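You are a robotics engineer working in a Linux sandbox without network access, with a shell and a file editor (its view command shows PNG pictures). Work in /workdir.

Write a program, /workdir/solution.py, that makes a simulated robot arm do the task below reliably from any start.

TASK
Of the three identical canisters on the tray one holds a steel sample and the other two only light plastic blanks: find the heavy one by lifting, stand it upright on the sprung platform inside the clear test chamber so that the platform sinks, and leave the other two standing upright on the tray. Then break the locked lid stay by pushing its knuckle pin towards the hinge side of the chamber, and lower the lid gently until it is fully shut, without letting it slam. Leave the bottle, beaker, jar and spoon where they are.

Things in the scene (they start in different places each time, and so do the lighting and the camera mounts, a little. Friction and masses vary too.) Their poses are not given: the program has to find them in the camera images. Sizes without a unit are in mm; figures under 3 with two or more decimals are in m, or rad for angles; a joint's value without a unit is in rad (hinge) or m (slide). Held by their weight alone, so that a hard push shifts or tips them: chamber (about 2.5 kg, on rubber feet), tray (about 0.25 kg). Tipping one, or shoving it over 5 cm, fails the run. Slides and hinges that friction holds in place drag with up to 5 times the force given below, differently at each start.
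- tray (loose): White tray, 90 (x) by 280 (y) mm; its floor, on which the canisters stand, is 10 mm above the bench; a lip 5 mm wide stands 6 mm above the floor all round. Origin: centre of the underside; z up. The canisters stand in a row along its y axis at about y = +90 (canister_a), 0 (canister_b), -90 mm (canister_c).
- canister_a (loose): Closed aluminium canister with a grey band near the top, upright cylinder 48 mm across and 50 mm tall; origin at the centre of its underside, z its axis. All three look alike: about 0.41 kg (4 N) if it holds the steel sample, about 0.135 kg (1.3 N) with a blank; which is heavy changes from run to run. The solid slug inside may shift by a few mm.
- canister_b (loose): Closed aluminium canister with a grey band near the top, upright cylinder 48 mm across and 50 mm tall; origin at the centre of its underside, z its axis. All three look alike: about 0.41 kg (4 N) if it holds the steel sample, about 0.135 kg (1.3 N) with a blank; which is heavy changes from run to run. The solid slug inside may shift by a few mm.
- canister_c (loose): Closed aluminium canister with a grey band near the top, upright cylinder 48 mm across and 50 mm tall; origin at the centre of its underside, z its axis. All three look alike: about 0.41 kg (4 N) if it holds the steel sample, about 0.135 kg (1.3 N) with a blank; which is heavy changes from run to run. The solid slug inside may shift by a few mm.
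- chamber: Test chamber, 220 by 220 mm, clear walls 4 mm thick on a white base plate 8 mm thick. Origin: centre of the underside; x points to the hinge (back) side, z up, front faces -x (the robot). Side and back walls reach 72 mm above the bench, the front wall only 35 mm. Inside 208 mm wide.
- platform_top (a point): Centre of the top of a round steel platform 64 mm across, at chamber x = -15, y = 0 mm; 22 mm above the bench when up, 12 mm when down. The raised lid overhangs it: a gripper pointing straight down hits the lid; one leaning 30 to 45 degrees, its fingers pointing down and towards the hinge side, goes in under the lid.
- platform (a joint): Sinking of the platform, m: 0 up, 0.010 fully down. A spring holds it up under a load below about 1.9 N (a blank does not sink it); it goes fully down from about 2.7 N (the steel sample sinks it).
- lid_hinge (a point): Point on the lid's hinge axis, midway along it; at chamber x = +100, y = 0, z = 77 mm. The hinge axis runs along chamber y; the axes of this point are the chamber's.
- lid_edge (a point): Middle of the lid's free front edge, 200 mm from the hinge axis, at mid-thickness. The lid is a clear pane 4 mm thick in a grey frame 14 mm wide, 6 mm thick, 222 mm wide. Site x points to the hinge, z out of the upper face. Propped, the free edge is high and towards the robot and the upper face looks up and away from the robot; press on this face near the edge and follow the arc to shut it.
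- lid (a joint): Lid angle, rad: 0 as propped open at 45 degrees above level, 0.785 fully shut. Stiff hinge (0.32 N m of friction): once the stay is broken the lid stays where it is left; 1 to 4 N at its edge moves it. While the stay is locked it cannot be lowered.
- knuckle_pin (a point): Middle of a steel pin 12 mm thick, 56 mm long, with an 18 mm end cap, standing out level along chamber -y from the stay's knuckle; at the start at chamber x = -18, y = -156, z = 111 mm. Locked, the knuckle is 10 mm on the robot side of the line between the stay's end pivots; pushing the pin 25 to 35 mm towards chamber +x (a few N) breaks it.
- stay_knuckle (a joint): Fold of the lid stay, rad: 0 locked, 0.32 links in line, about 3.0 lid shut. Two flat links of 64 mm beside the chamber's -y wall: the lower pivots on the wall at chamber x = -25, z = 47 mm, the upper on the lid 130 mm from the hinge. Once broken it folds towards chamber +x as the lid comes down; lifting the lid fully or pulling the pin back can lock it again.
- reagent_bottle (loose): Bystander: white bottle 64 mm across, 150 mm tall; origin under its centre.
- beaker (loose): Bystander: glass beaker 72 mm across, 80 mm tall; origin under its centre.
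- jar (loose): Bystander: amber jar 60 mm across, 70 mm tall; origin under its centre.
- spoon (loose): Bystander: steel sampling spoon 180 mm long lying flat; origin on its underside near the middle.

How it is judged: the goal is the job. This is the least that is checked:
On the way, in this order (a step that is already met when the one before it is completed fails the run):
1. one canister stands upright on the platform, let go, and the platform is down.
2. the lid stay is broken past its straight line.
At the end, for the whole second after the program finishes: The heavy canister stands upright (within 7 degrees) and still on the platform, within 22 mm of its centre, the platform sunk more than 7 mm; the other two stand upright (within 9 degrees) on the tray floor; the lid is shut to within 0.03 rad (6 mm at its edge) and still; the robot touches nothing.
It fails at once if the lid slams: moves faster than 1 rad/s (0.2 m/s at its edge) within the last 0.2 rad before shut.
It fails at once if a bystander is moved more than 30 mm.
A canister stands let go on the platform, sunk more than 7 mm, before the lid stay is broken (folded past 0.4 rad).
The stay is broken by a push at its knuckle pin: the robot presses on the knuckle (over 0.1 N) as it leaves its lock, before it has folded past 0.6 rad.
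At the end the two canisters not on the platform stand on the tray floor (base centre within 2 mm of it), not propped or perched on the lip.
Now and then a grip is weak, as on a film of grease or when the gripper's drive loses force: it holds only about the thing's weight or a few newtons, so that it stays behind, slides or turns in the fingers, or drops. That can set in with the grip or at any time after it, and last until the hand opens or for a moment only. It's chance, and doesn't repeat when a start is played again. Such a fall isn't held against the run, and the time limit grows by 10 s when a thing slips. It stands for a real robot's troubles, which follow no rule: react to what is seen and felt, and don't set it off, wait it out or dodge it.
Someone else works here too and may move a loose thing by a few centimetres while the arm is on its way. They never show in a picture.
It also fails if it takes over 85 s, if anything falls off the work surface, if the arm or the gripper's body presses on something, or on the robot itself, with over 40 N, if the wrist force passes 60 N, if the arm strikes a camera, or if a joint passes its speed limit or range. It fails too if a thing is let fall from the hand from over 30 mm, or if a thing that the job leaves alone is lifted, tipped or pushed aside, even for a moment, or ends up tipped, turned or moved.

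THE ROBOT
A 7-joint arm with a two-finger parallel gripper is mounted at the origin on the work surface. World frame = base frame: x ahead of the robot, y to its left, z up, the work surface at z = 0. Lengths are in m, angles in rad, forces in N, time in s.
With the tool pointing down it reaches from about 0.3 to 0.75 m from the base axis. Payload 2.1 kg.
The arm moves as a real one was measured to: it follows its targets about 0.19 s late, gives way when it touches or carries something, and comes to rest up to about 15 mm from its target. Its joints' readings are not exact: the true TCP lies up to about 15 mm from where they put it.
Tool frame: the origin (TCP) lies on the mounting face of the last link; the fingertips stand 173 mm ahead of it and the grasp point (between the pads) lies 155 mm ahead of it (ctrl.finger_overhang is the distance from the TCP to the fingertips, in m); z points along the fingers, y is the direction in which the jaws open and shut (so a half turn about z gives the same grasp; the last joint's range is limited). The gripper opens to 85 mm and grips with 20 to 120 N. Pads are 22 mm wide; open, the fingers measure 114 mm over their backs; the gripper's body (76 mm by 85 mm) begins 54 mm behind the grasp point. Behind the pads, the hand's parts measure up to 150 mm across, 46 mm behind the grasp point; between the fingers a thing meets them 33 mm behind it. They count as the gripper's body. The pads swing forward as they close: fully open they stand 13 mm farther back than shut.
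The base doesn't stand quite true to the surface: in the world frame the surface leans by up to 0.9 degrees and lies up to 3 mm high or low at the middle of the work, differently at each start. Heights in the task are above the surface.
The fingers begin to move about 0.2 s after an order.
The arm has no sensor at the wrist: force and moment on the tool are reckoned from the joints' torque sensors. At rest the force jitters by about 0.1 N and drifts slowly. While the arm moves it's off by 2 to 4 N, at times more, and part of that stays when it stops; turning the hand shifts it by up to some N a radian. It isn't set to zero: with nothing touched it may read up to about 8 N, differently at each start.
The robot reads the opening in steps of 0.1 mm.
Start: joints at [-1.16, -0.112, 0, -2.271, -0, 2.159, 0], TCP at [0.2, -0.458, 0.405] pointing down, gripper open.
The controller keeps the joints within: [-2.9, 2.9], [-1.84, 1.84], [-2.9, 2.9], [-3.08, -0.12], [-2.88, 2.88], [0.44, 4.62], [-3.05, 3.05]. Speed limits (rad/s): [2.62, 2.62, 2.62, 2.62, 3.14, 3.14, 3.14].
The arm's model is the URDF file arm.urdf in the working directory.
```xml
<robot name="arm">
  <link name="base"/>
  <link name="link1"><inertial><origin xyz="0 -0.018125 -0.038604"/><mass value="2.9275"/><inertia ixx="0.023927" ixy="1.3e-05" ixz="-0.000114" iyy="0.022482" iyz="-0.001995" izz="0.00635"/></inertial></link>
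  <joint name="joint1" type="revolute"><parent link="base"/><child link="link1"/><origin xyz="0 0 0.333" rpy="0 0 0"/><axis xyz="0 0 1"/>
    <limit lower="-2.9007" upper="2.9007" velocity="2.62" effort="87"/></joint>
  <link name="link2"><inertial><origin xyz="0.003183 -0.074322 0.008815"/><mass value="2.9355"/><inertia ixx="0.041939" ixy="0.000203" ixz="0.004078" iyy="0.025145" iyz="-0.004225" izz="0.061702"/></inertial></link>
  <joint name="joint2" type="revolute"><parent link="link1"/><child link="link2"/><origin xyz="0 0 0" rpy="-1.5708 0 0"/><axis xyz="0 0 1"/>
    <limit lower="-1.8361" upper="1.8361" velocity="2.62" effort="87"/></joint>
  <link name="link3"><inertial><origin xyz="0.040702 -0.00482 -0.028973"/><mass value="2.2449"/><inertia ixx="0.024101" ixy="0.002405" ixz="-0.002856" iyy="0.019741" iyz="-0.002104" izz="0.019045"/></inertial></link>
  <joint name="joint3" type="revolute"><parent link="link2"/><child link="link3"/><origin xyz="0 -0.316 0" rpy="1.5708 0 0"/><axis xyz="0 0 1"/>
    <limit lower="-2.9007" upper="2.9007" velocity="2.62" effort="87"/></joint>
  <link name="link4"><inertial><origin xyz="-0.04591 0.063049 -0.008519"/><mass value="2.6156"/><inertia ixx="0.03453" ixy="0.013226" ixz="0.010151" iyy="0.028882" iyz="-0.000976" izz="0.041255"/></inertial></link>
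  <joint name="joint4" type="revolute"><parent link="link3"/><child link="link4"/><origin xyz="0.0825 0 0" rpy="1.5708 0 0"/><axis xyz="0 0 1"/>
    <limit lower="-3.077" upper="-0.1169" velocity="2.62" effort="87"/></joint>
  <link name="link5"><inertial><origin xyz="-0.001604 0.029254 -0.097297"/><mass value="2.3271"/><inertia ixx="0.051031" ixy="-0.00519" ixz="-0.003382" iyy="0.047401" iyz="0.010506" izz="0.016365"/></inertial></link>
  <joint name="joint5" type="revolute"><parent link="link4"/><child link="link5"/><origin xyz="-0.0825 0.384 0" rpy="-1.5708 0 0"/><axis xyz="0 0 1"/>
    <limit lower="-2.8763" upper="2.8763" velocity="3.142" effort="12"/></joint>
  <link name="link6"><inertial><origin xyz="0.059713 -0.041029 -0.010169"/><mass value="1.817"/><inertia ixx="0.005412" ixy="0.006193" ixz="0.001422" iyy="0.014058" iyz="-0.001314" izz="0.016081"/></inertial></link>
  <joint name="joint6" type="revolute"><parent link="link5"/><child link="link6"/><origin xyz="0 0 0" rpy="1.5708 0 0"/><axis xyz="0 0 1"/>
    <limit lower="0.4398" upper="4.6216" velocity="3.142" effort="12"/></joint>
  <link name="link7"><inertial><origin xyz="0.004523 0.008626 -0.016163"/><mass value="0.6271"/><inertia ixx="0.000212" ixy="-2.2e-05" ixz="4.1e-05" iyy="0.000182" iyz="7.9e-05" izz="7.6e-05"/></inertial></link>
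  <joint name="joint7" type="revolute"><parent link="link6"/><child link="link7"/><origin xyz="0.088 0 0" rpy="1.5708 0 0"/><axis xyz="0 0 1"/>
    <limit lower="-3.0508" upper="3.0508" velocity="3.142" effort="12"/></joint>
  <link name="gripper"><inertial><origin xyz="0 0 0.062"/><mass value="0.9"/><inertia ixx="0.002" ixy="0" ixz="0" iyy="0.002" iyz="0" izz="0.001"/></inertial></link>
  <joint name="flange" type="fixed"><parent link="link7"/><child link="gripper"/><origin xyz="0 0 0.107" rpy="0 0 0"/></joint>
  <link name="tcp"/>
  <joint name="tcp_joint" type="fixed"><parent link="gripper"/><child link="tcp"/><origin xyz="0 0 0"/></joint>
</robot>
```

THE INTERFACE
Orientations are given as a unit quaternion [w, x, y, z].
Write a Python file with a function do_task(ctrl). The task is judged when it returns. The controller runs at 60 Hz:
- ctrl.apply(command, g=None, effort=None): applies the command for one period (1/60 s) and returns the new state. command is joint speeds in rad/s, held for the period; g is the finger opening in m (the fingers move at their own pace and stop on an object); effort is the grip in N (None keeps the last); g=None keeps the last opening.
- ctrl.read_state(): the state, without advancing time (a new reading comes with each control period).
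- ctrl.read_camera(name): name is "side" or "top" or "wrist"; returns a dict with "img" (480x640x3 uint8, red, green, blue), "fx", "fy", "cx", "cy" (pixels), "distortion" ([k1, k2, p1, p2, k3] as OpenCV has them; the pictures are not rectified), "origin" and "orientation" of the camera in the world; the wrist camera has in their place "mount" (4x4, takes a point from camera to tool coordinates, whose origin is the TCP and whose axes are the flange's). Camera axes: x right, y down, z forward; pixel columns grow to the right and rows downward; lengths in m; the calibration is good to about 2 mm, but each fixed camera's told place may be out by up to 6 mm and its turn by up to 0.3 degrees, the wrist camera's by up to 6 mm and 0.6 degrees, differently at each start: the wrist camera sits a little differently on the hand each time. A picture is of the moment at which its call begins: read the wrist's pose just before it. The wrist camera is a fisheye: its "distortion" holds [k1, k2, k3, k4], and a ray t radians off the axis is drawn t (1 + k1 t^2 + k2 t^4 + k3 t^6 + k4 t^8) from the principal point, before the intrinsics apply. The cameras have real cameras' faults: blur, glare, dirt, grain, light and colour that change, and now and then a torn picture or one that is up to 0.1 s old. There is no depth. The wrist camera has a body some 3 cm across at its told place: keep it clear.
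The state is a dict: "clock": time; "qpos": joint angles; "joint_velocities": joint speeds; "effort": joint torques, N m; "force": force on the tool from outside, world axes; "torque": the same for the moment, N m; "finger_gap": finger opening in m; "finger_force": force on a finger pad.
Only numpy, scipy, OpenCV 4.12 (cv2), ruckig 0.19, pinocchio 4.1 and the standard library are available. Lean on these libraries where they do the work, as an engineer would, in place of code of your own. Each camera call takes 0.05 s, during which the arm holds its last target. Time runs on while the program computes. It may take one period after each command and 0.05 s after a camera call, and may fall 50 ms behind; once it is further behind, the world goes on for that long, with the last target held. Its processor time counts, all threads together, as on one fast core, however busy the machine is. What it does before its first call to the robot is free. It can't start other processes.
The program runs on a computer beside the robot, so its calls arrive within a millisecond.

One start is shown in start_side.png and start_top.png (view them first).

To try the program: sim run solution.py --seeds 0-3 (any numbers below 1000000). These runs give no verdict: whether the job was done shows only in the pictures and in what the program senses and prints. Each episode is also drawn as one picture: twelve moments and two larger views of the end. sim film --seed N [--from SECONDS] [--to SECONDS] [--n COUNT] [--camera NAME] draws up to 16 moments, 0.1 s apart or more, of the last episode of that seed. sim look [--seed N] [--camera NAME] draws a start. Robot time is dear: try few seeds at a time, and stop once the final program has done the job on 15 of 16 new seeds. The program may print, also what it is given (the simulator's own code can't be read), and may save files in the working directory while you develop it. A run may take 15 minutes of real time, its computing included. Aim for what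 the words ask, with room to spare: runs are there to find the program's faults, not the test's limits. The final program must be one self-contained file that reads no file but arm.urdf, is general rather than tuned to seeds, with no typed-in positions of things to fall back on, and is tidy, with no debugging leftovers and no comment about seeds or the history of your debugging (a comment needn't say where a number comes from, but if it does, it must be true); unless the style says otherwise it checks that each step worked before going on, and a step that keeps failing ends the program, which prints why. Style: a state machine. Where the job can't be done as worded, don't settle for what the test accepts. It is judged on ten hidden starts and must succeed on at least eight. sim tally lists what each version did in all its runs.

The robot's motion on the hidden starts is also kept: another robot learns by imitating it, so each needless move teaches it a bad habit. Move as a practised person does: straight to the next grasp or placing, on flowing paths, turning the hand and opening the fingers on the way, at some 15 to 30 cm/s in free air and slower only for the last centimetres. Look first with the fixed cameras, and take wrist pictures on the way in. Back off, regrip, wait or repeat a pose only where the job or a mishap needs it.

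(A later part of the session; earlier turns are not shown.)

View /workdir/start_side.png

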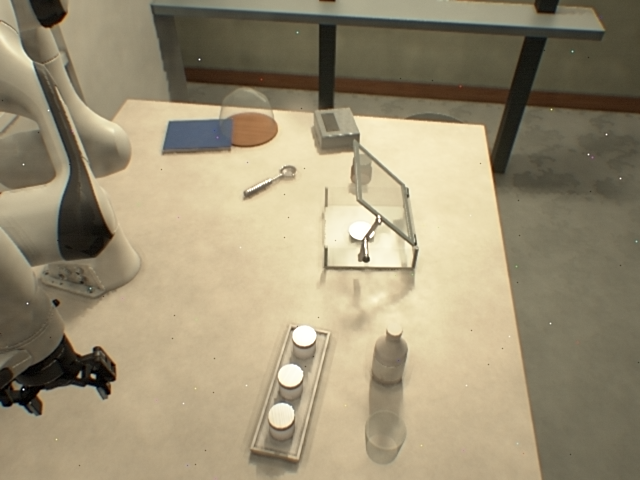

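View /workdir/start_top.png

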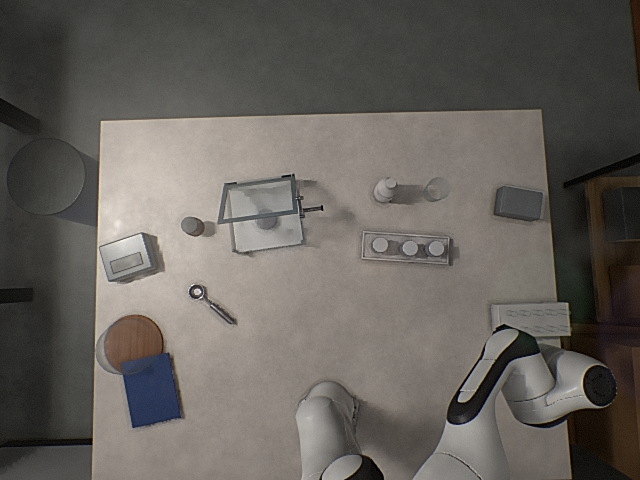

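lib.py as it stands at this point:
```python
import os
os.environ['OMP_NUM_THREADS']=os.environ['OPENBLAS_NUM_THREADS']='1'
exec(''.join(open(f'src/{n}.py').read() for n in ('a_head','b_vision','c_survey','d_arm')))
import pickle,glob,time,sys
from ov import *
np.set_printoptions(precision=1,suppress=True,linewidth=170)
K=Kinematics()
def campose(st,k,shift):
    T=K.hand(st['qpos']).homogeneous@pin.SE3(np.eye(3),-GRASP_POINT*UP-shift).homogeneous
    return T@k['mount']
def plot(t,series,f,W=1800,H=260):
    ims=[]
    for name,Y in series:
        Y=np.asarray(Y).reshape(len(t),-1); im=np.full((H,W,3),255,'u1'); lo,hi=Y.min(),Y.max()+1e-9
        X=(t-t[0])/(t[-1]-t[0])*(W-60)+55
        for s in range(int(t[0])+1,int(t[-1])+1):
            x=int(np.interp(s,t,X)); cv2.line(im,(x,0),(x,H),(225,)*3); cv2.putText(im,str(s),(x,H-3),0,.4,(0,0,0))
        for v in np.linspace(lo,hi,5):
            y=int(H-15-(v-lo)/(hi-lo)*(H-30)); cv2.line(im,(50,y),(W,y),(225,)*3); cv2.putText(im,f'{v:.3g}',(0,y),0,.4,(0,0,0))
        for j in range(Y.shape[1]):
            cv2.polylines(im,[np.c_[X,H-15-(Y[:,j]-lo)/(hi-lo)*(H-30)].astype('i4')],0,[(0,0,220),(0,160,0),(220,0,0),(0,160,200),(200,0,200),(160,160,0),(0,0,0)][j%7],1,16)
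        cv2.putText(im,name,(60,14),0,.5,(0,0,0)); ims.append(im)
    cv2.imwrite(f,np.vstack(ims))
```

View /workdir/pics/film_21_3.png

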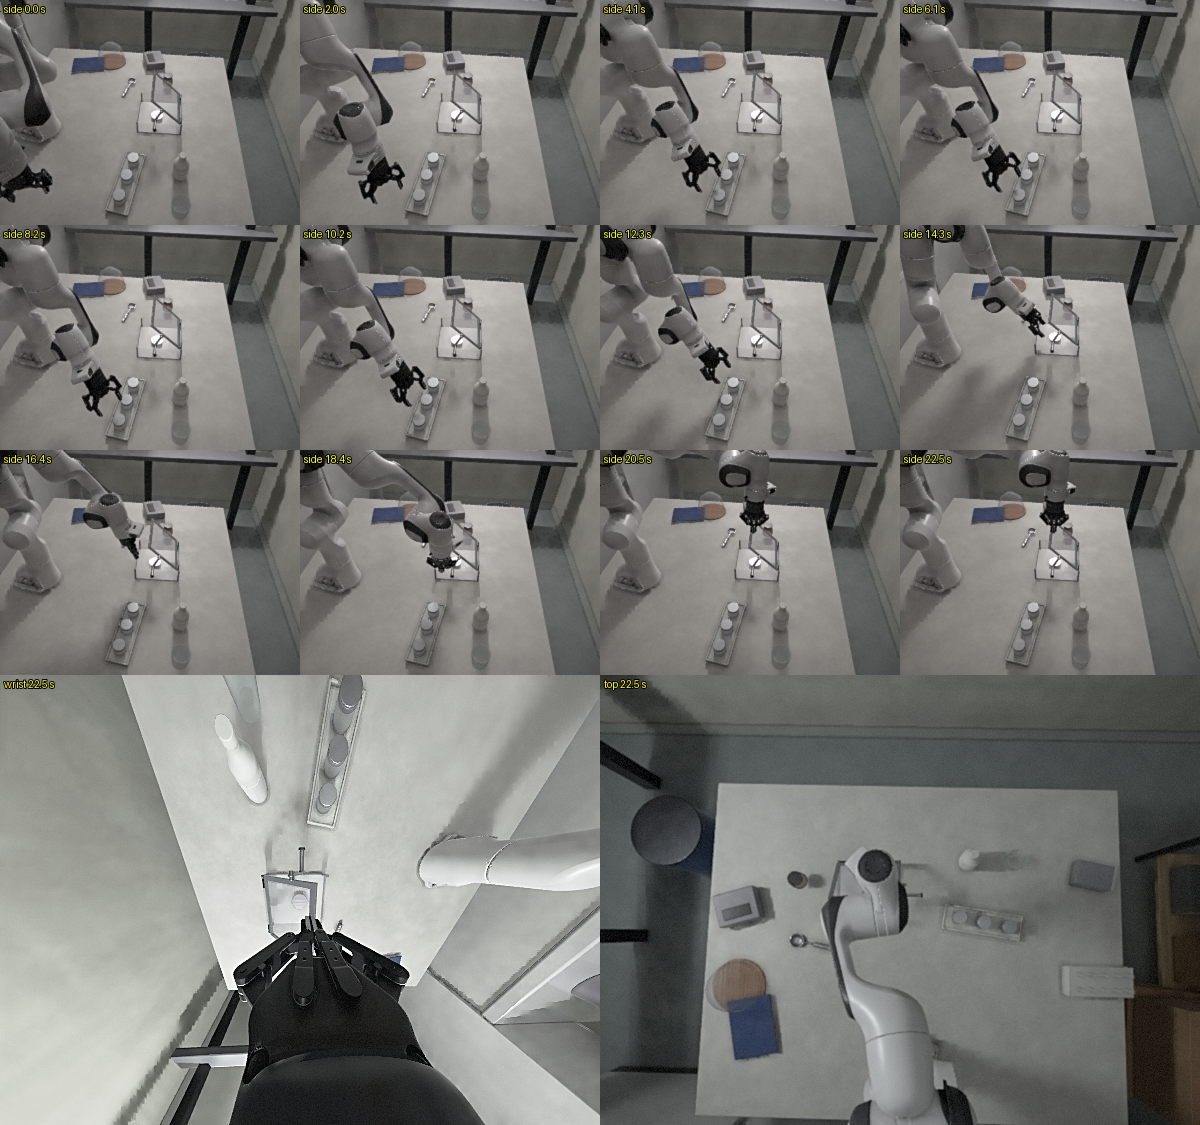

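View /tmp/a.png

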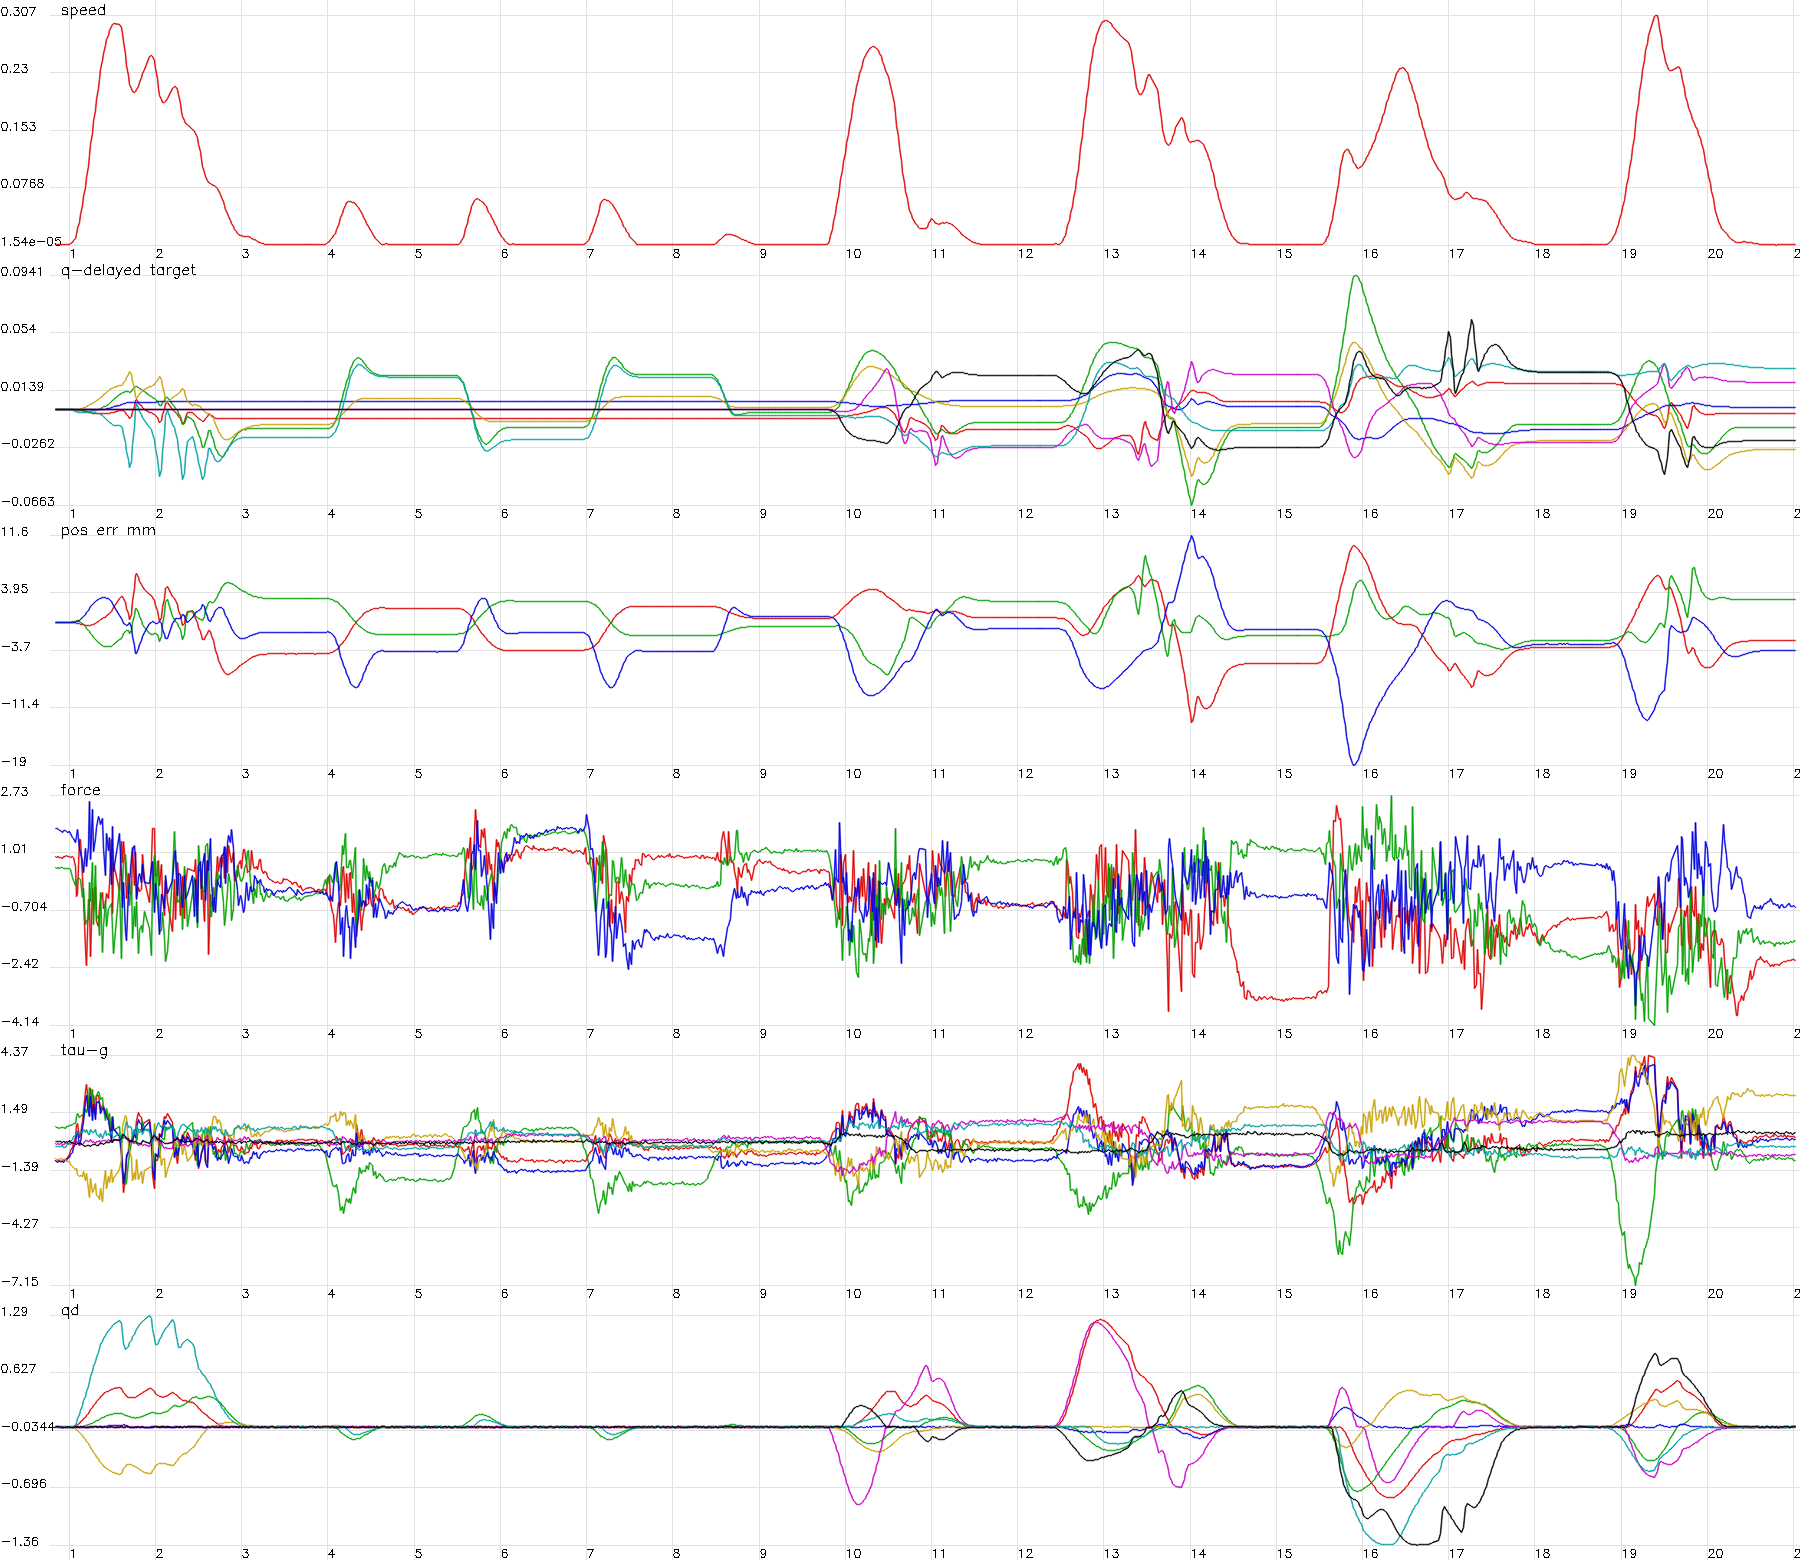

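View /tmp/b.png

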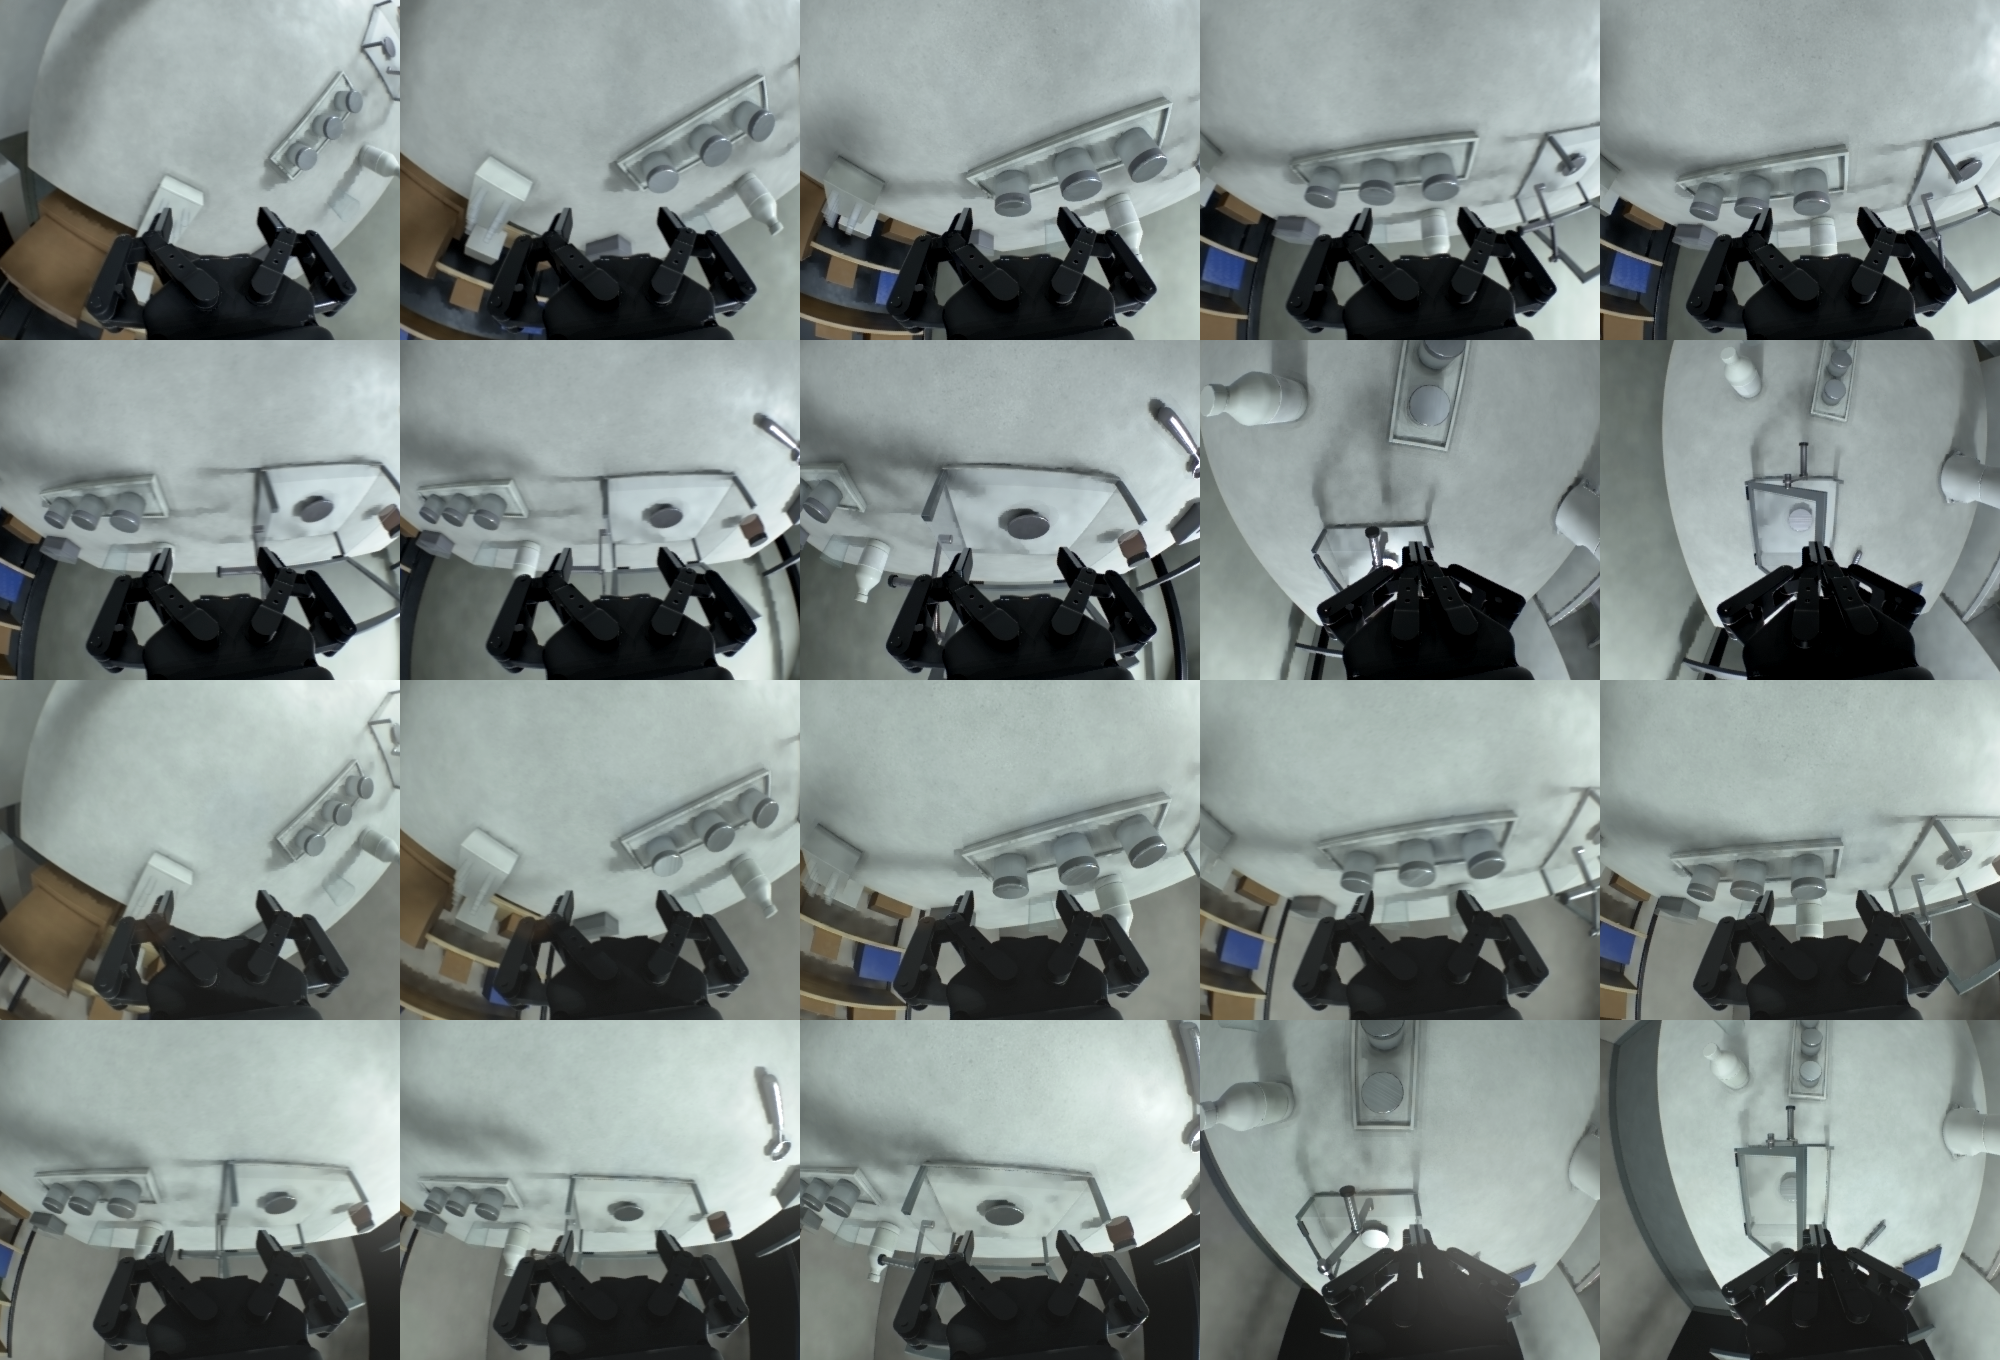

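```bash
cd /workdir; cat > t5.py <<'E'
from lib import *
np.set_printoptions(precision=3)
for f in ('r66065','r84917'):
  log,shots,notes=pickle.load(open(f'data/{f}.pkl','rb'))
  A=lambda k:np.array([s[k] for s in log]); t=A('clock');q=A('qpos');qd=A('joint_velocities');tg=shots[0][1]['qpos']+np.cumsum(A('u'),0)/60
  W=np.c_[A('force'),A('torque')]
  J=np.array([pin.computeFrameJacobian(K.model,K.data,x,K.model.getFrameId('tcp'),pin.LOCAL_WORLD_ALIGNED) for x in q])
  te=np.einsum('nij,ni->nj',J,W)
  from scipy.ndimage import uniform_filter1d as uf
  mv=np.abs(uf(qd,5,axis=0)).max(1)>.05
  r=W-uf(W,61,axis=0); print('std moving',r[mv].std(0),'ac',[round(np.corrcoef(r[:-k,2][mv[k:]],r[k:,2][mv[k:]])[0,1],2) for k in (1,2,3,5,8)]); print(np.corrcoef(r[mv].T).round(1))
  e=A('effort')-np.array([pin.computeGeneralizedGravity(K.model,K.data,x).copy() for x in q])
  print('corr effort/te',[np.corrcoef(np.diff(e[:,j])[mv[1:]],np.diff(te[:,j])[mv[1:]])[0,1].round(2) for j in range(7)],np.diff(e,axis=0)[mv[1:]].std(0),np.diff(te,axis=0)[mv[1:]].std(0))
  # error model: tg-q = a*qd + b*sign
  for j in range(7):
    v=np.gradient(q[:,j],t); m=np.abs(v)>.03; m&=np.r_[np.diff(t)<.02,True]
    if m.sum()>20:
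      X=np.c_[v,np.sign(v),np.gradient(uf(v,5),t),np.ones(len(v))]; c=np.linalg.lstsq(X[m],(tg-q)[m,j],rcond=None)[0]; print(j,c,((tg-q)[m,j]-X[m]@c).std().round(4))
  plot(t,[('F',W[:,:3]),('F avg',uf(W[:,:3],20,axis=0)),('M',W[:,3:]),('M avg',uf(W[:,3:],20,axis=0)),('te',uf(te,10,axis=0)),('qd',qd)],f'/tmp/{f}.png')
log,shots,notes=pickle.load(open('data/r66065.pkl','rb'))
w=[k['img'][...,::-1] for n,st,k in shots if n=='wrist']
z=lambda i,x,y:cv2.resize(w[i][y:y+130,x:x+240],None,fx=4,fy=4,interpolation=cv2.INTER_CUBIC)
tile([z(8,180,170),z(10,300,160),z(12,230,160),z(15,200,200),z(18,200,130),z(11,290,160)],2,'/tmp/b.png')
E
python3 t5.py
```

View /tmp/r84917.png

View /tmp/b.png

```text
std moving [0.874 0.831 0.827 0.062 0.059 0.05 ] ac [np.float64(0.49), np.float64(0.34), np.float64(0.24), np.float64(0.11), np.float64(0.09)]
[[ 1.  -0.1  0.   0.1 -0.6  0.1]
 [-0.1  1.   0.   0.6  0.1  0.7]
 [ 0.   0.   1.  -0.1 -0.5 -0. ]
 [ 0.1  0.6 -0.1  1.   0.2  0.3]
 [-0.6  0.1 -0.5  0.2  1.  -0. ]
 [ 0.1  0.7 -0.   0.3 -0.   1. ]]
corr effort/te [np.float64(-0.92), np.float64(-0.91), np.float64(-0.96), np.float64(-0.95), np.float64(-0.78), np.float64(-0.93), np.float64(-0.45)] [0.49  0.447 0.467 0.484 0.169 0.189 0.073] [0.423 0.399 0.426 0.462 0.131 0.176 0.034]
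0 [ 0.19   0.011  0.017 -0.003] 0.0099
1 [ 0.216  0.017  0.028 -0.006] 0.0138
2 [0.142 0.018 0.012 0.001] 0.0093
3 [0.196 0.018 0.015 0.003] 0.0133
4 [0.171 0.024 0.013 0.003] 0.0104
5 [ 0.186  0.025  0.013 -0.003] 0.0099
6 [ 0.185  0.026  0.012 -0.003] 0.0114
std moving [0.814 0.849 0.842 0.062 0.061 0.06 ] ac [np.float64(0.54), np.float64(0.43), np.float64(0.35), np.float64(0.28), np.float64(0.12)]
[[ 1.   0.  -0.1  0.   0.1  0.5]
 [ 0.   1.   0.1 -0.1 -0.  -0.1]
 [-0.1  0.1  1.  -0.4  0.1 -0. ]
 [ 0.  -0.1 -0.4  1.  -0.2  0.2]
 [ 0.1 -0.   0.1 -0.2  1.   0.3]
 [ 0.5 -0.1 -0.   0.2  0.3  1. ]]
corr effort/te [np.float64(-0.89), np.float64(-0.89), np.float64(-0.94), np.float64(-0.93), np.float64(-0.72), np.float64(-0.85), np.float64(-0.7)] [0.438 0.413 0.412 0.415 0.146 0.126 0.09 ] [0.363 0.349 0.366 0.384 0.099 0.106 0.064]
0 [ 0.183  0.017  0.016 -0.007] 0.0096
1 [ 0.224  0.016  0.03  -0.006] 0.0139
2 [ 0.174  0.016  0.013 -0.001] 0.0094
3 [0.2   0.019 0.016 0.004] 0.0139
4 [0.171 0.024 0.012 0.005] 0.0113
5 [ 0.186  0.023  0.013 -0.001] 0.0113
6 [ 0.181  0.029  0.013 -0.003] 0.0111
```

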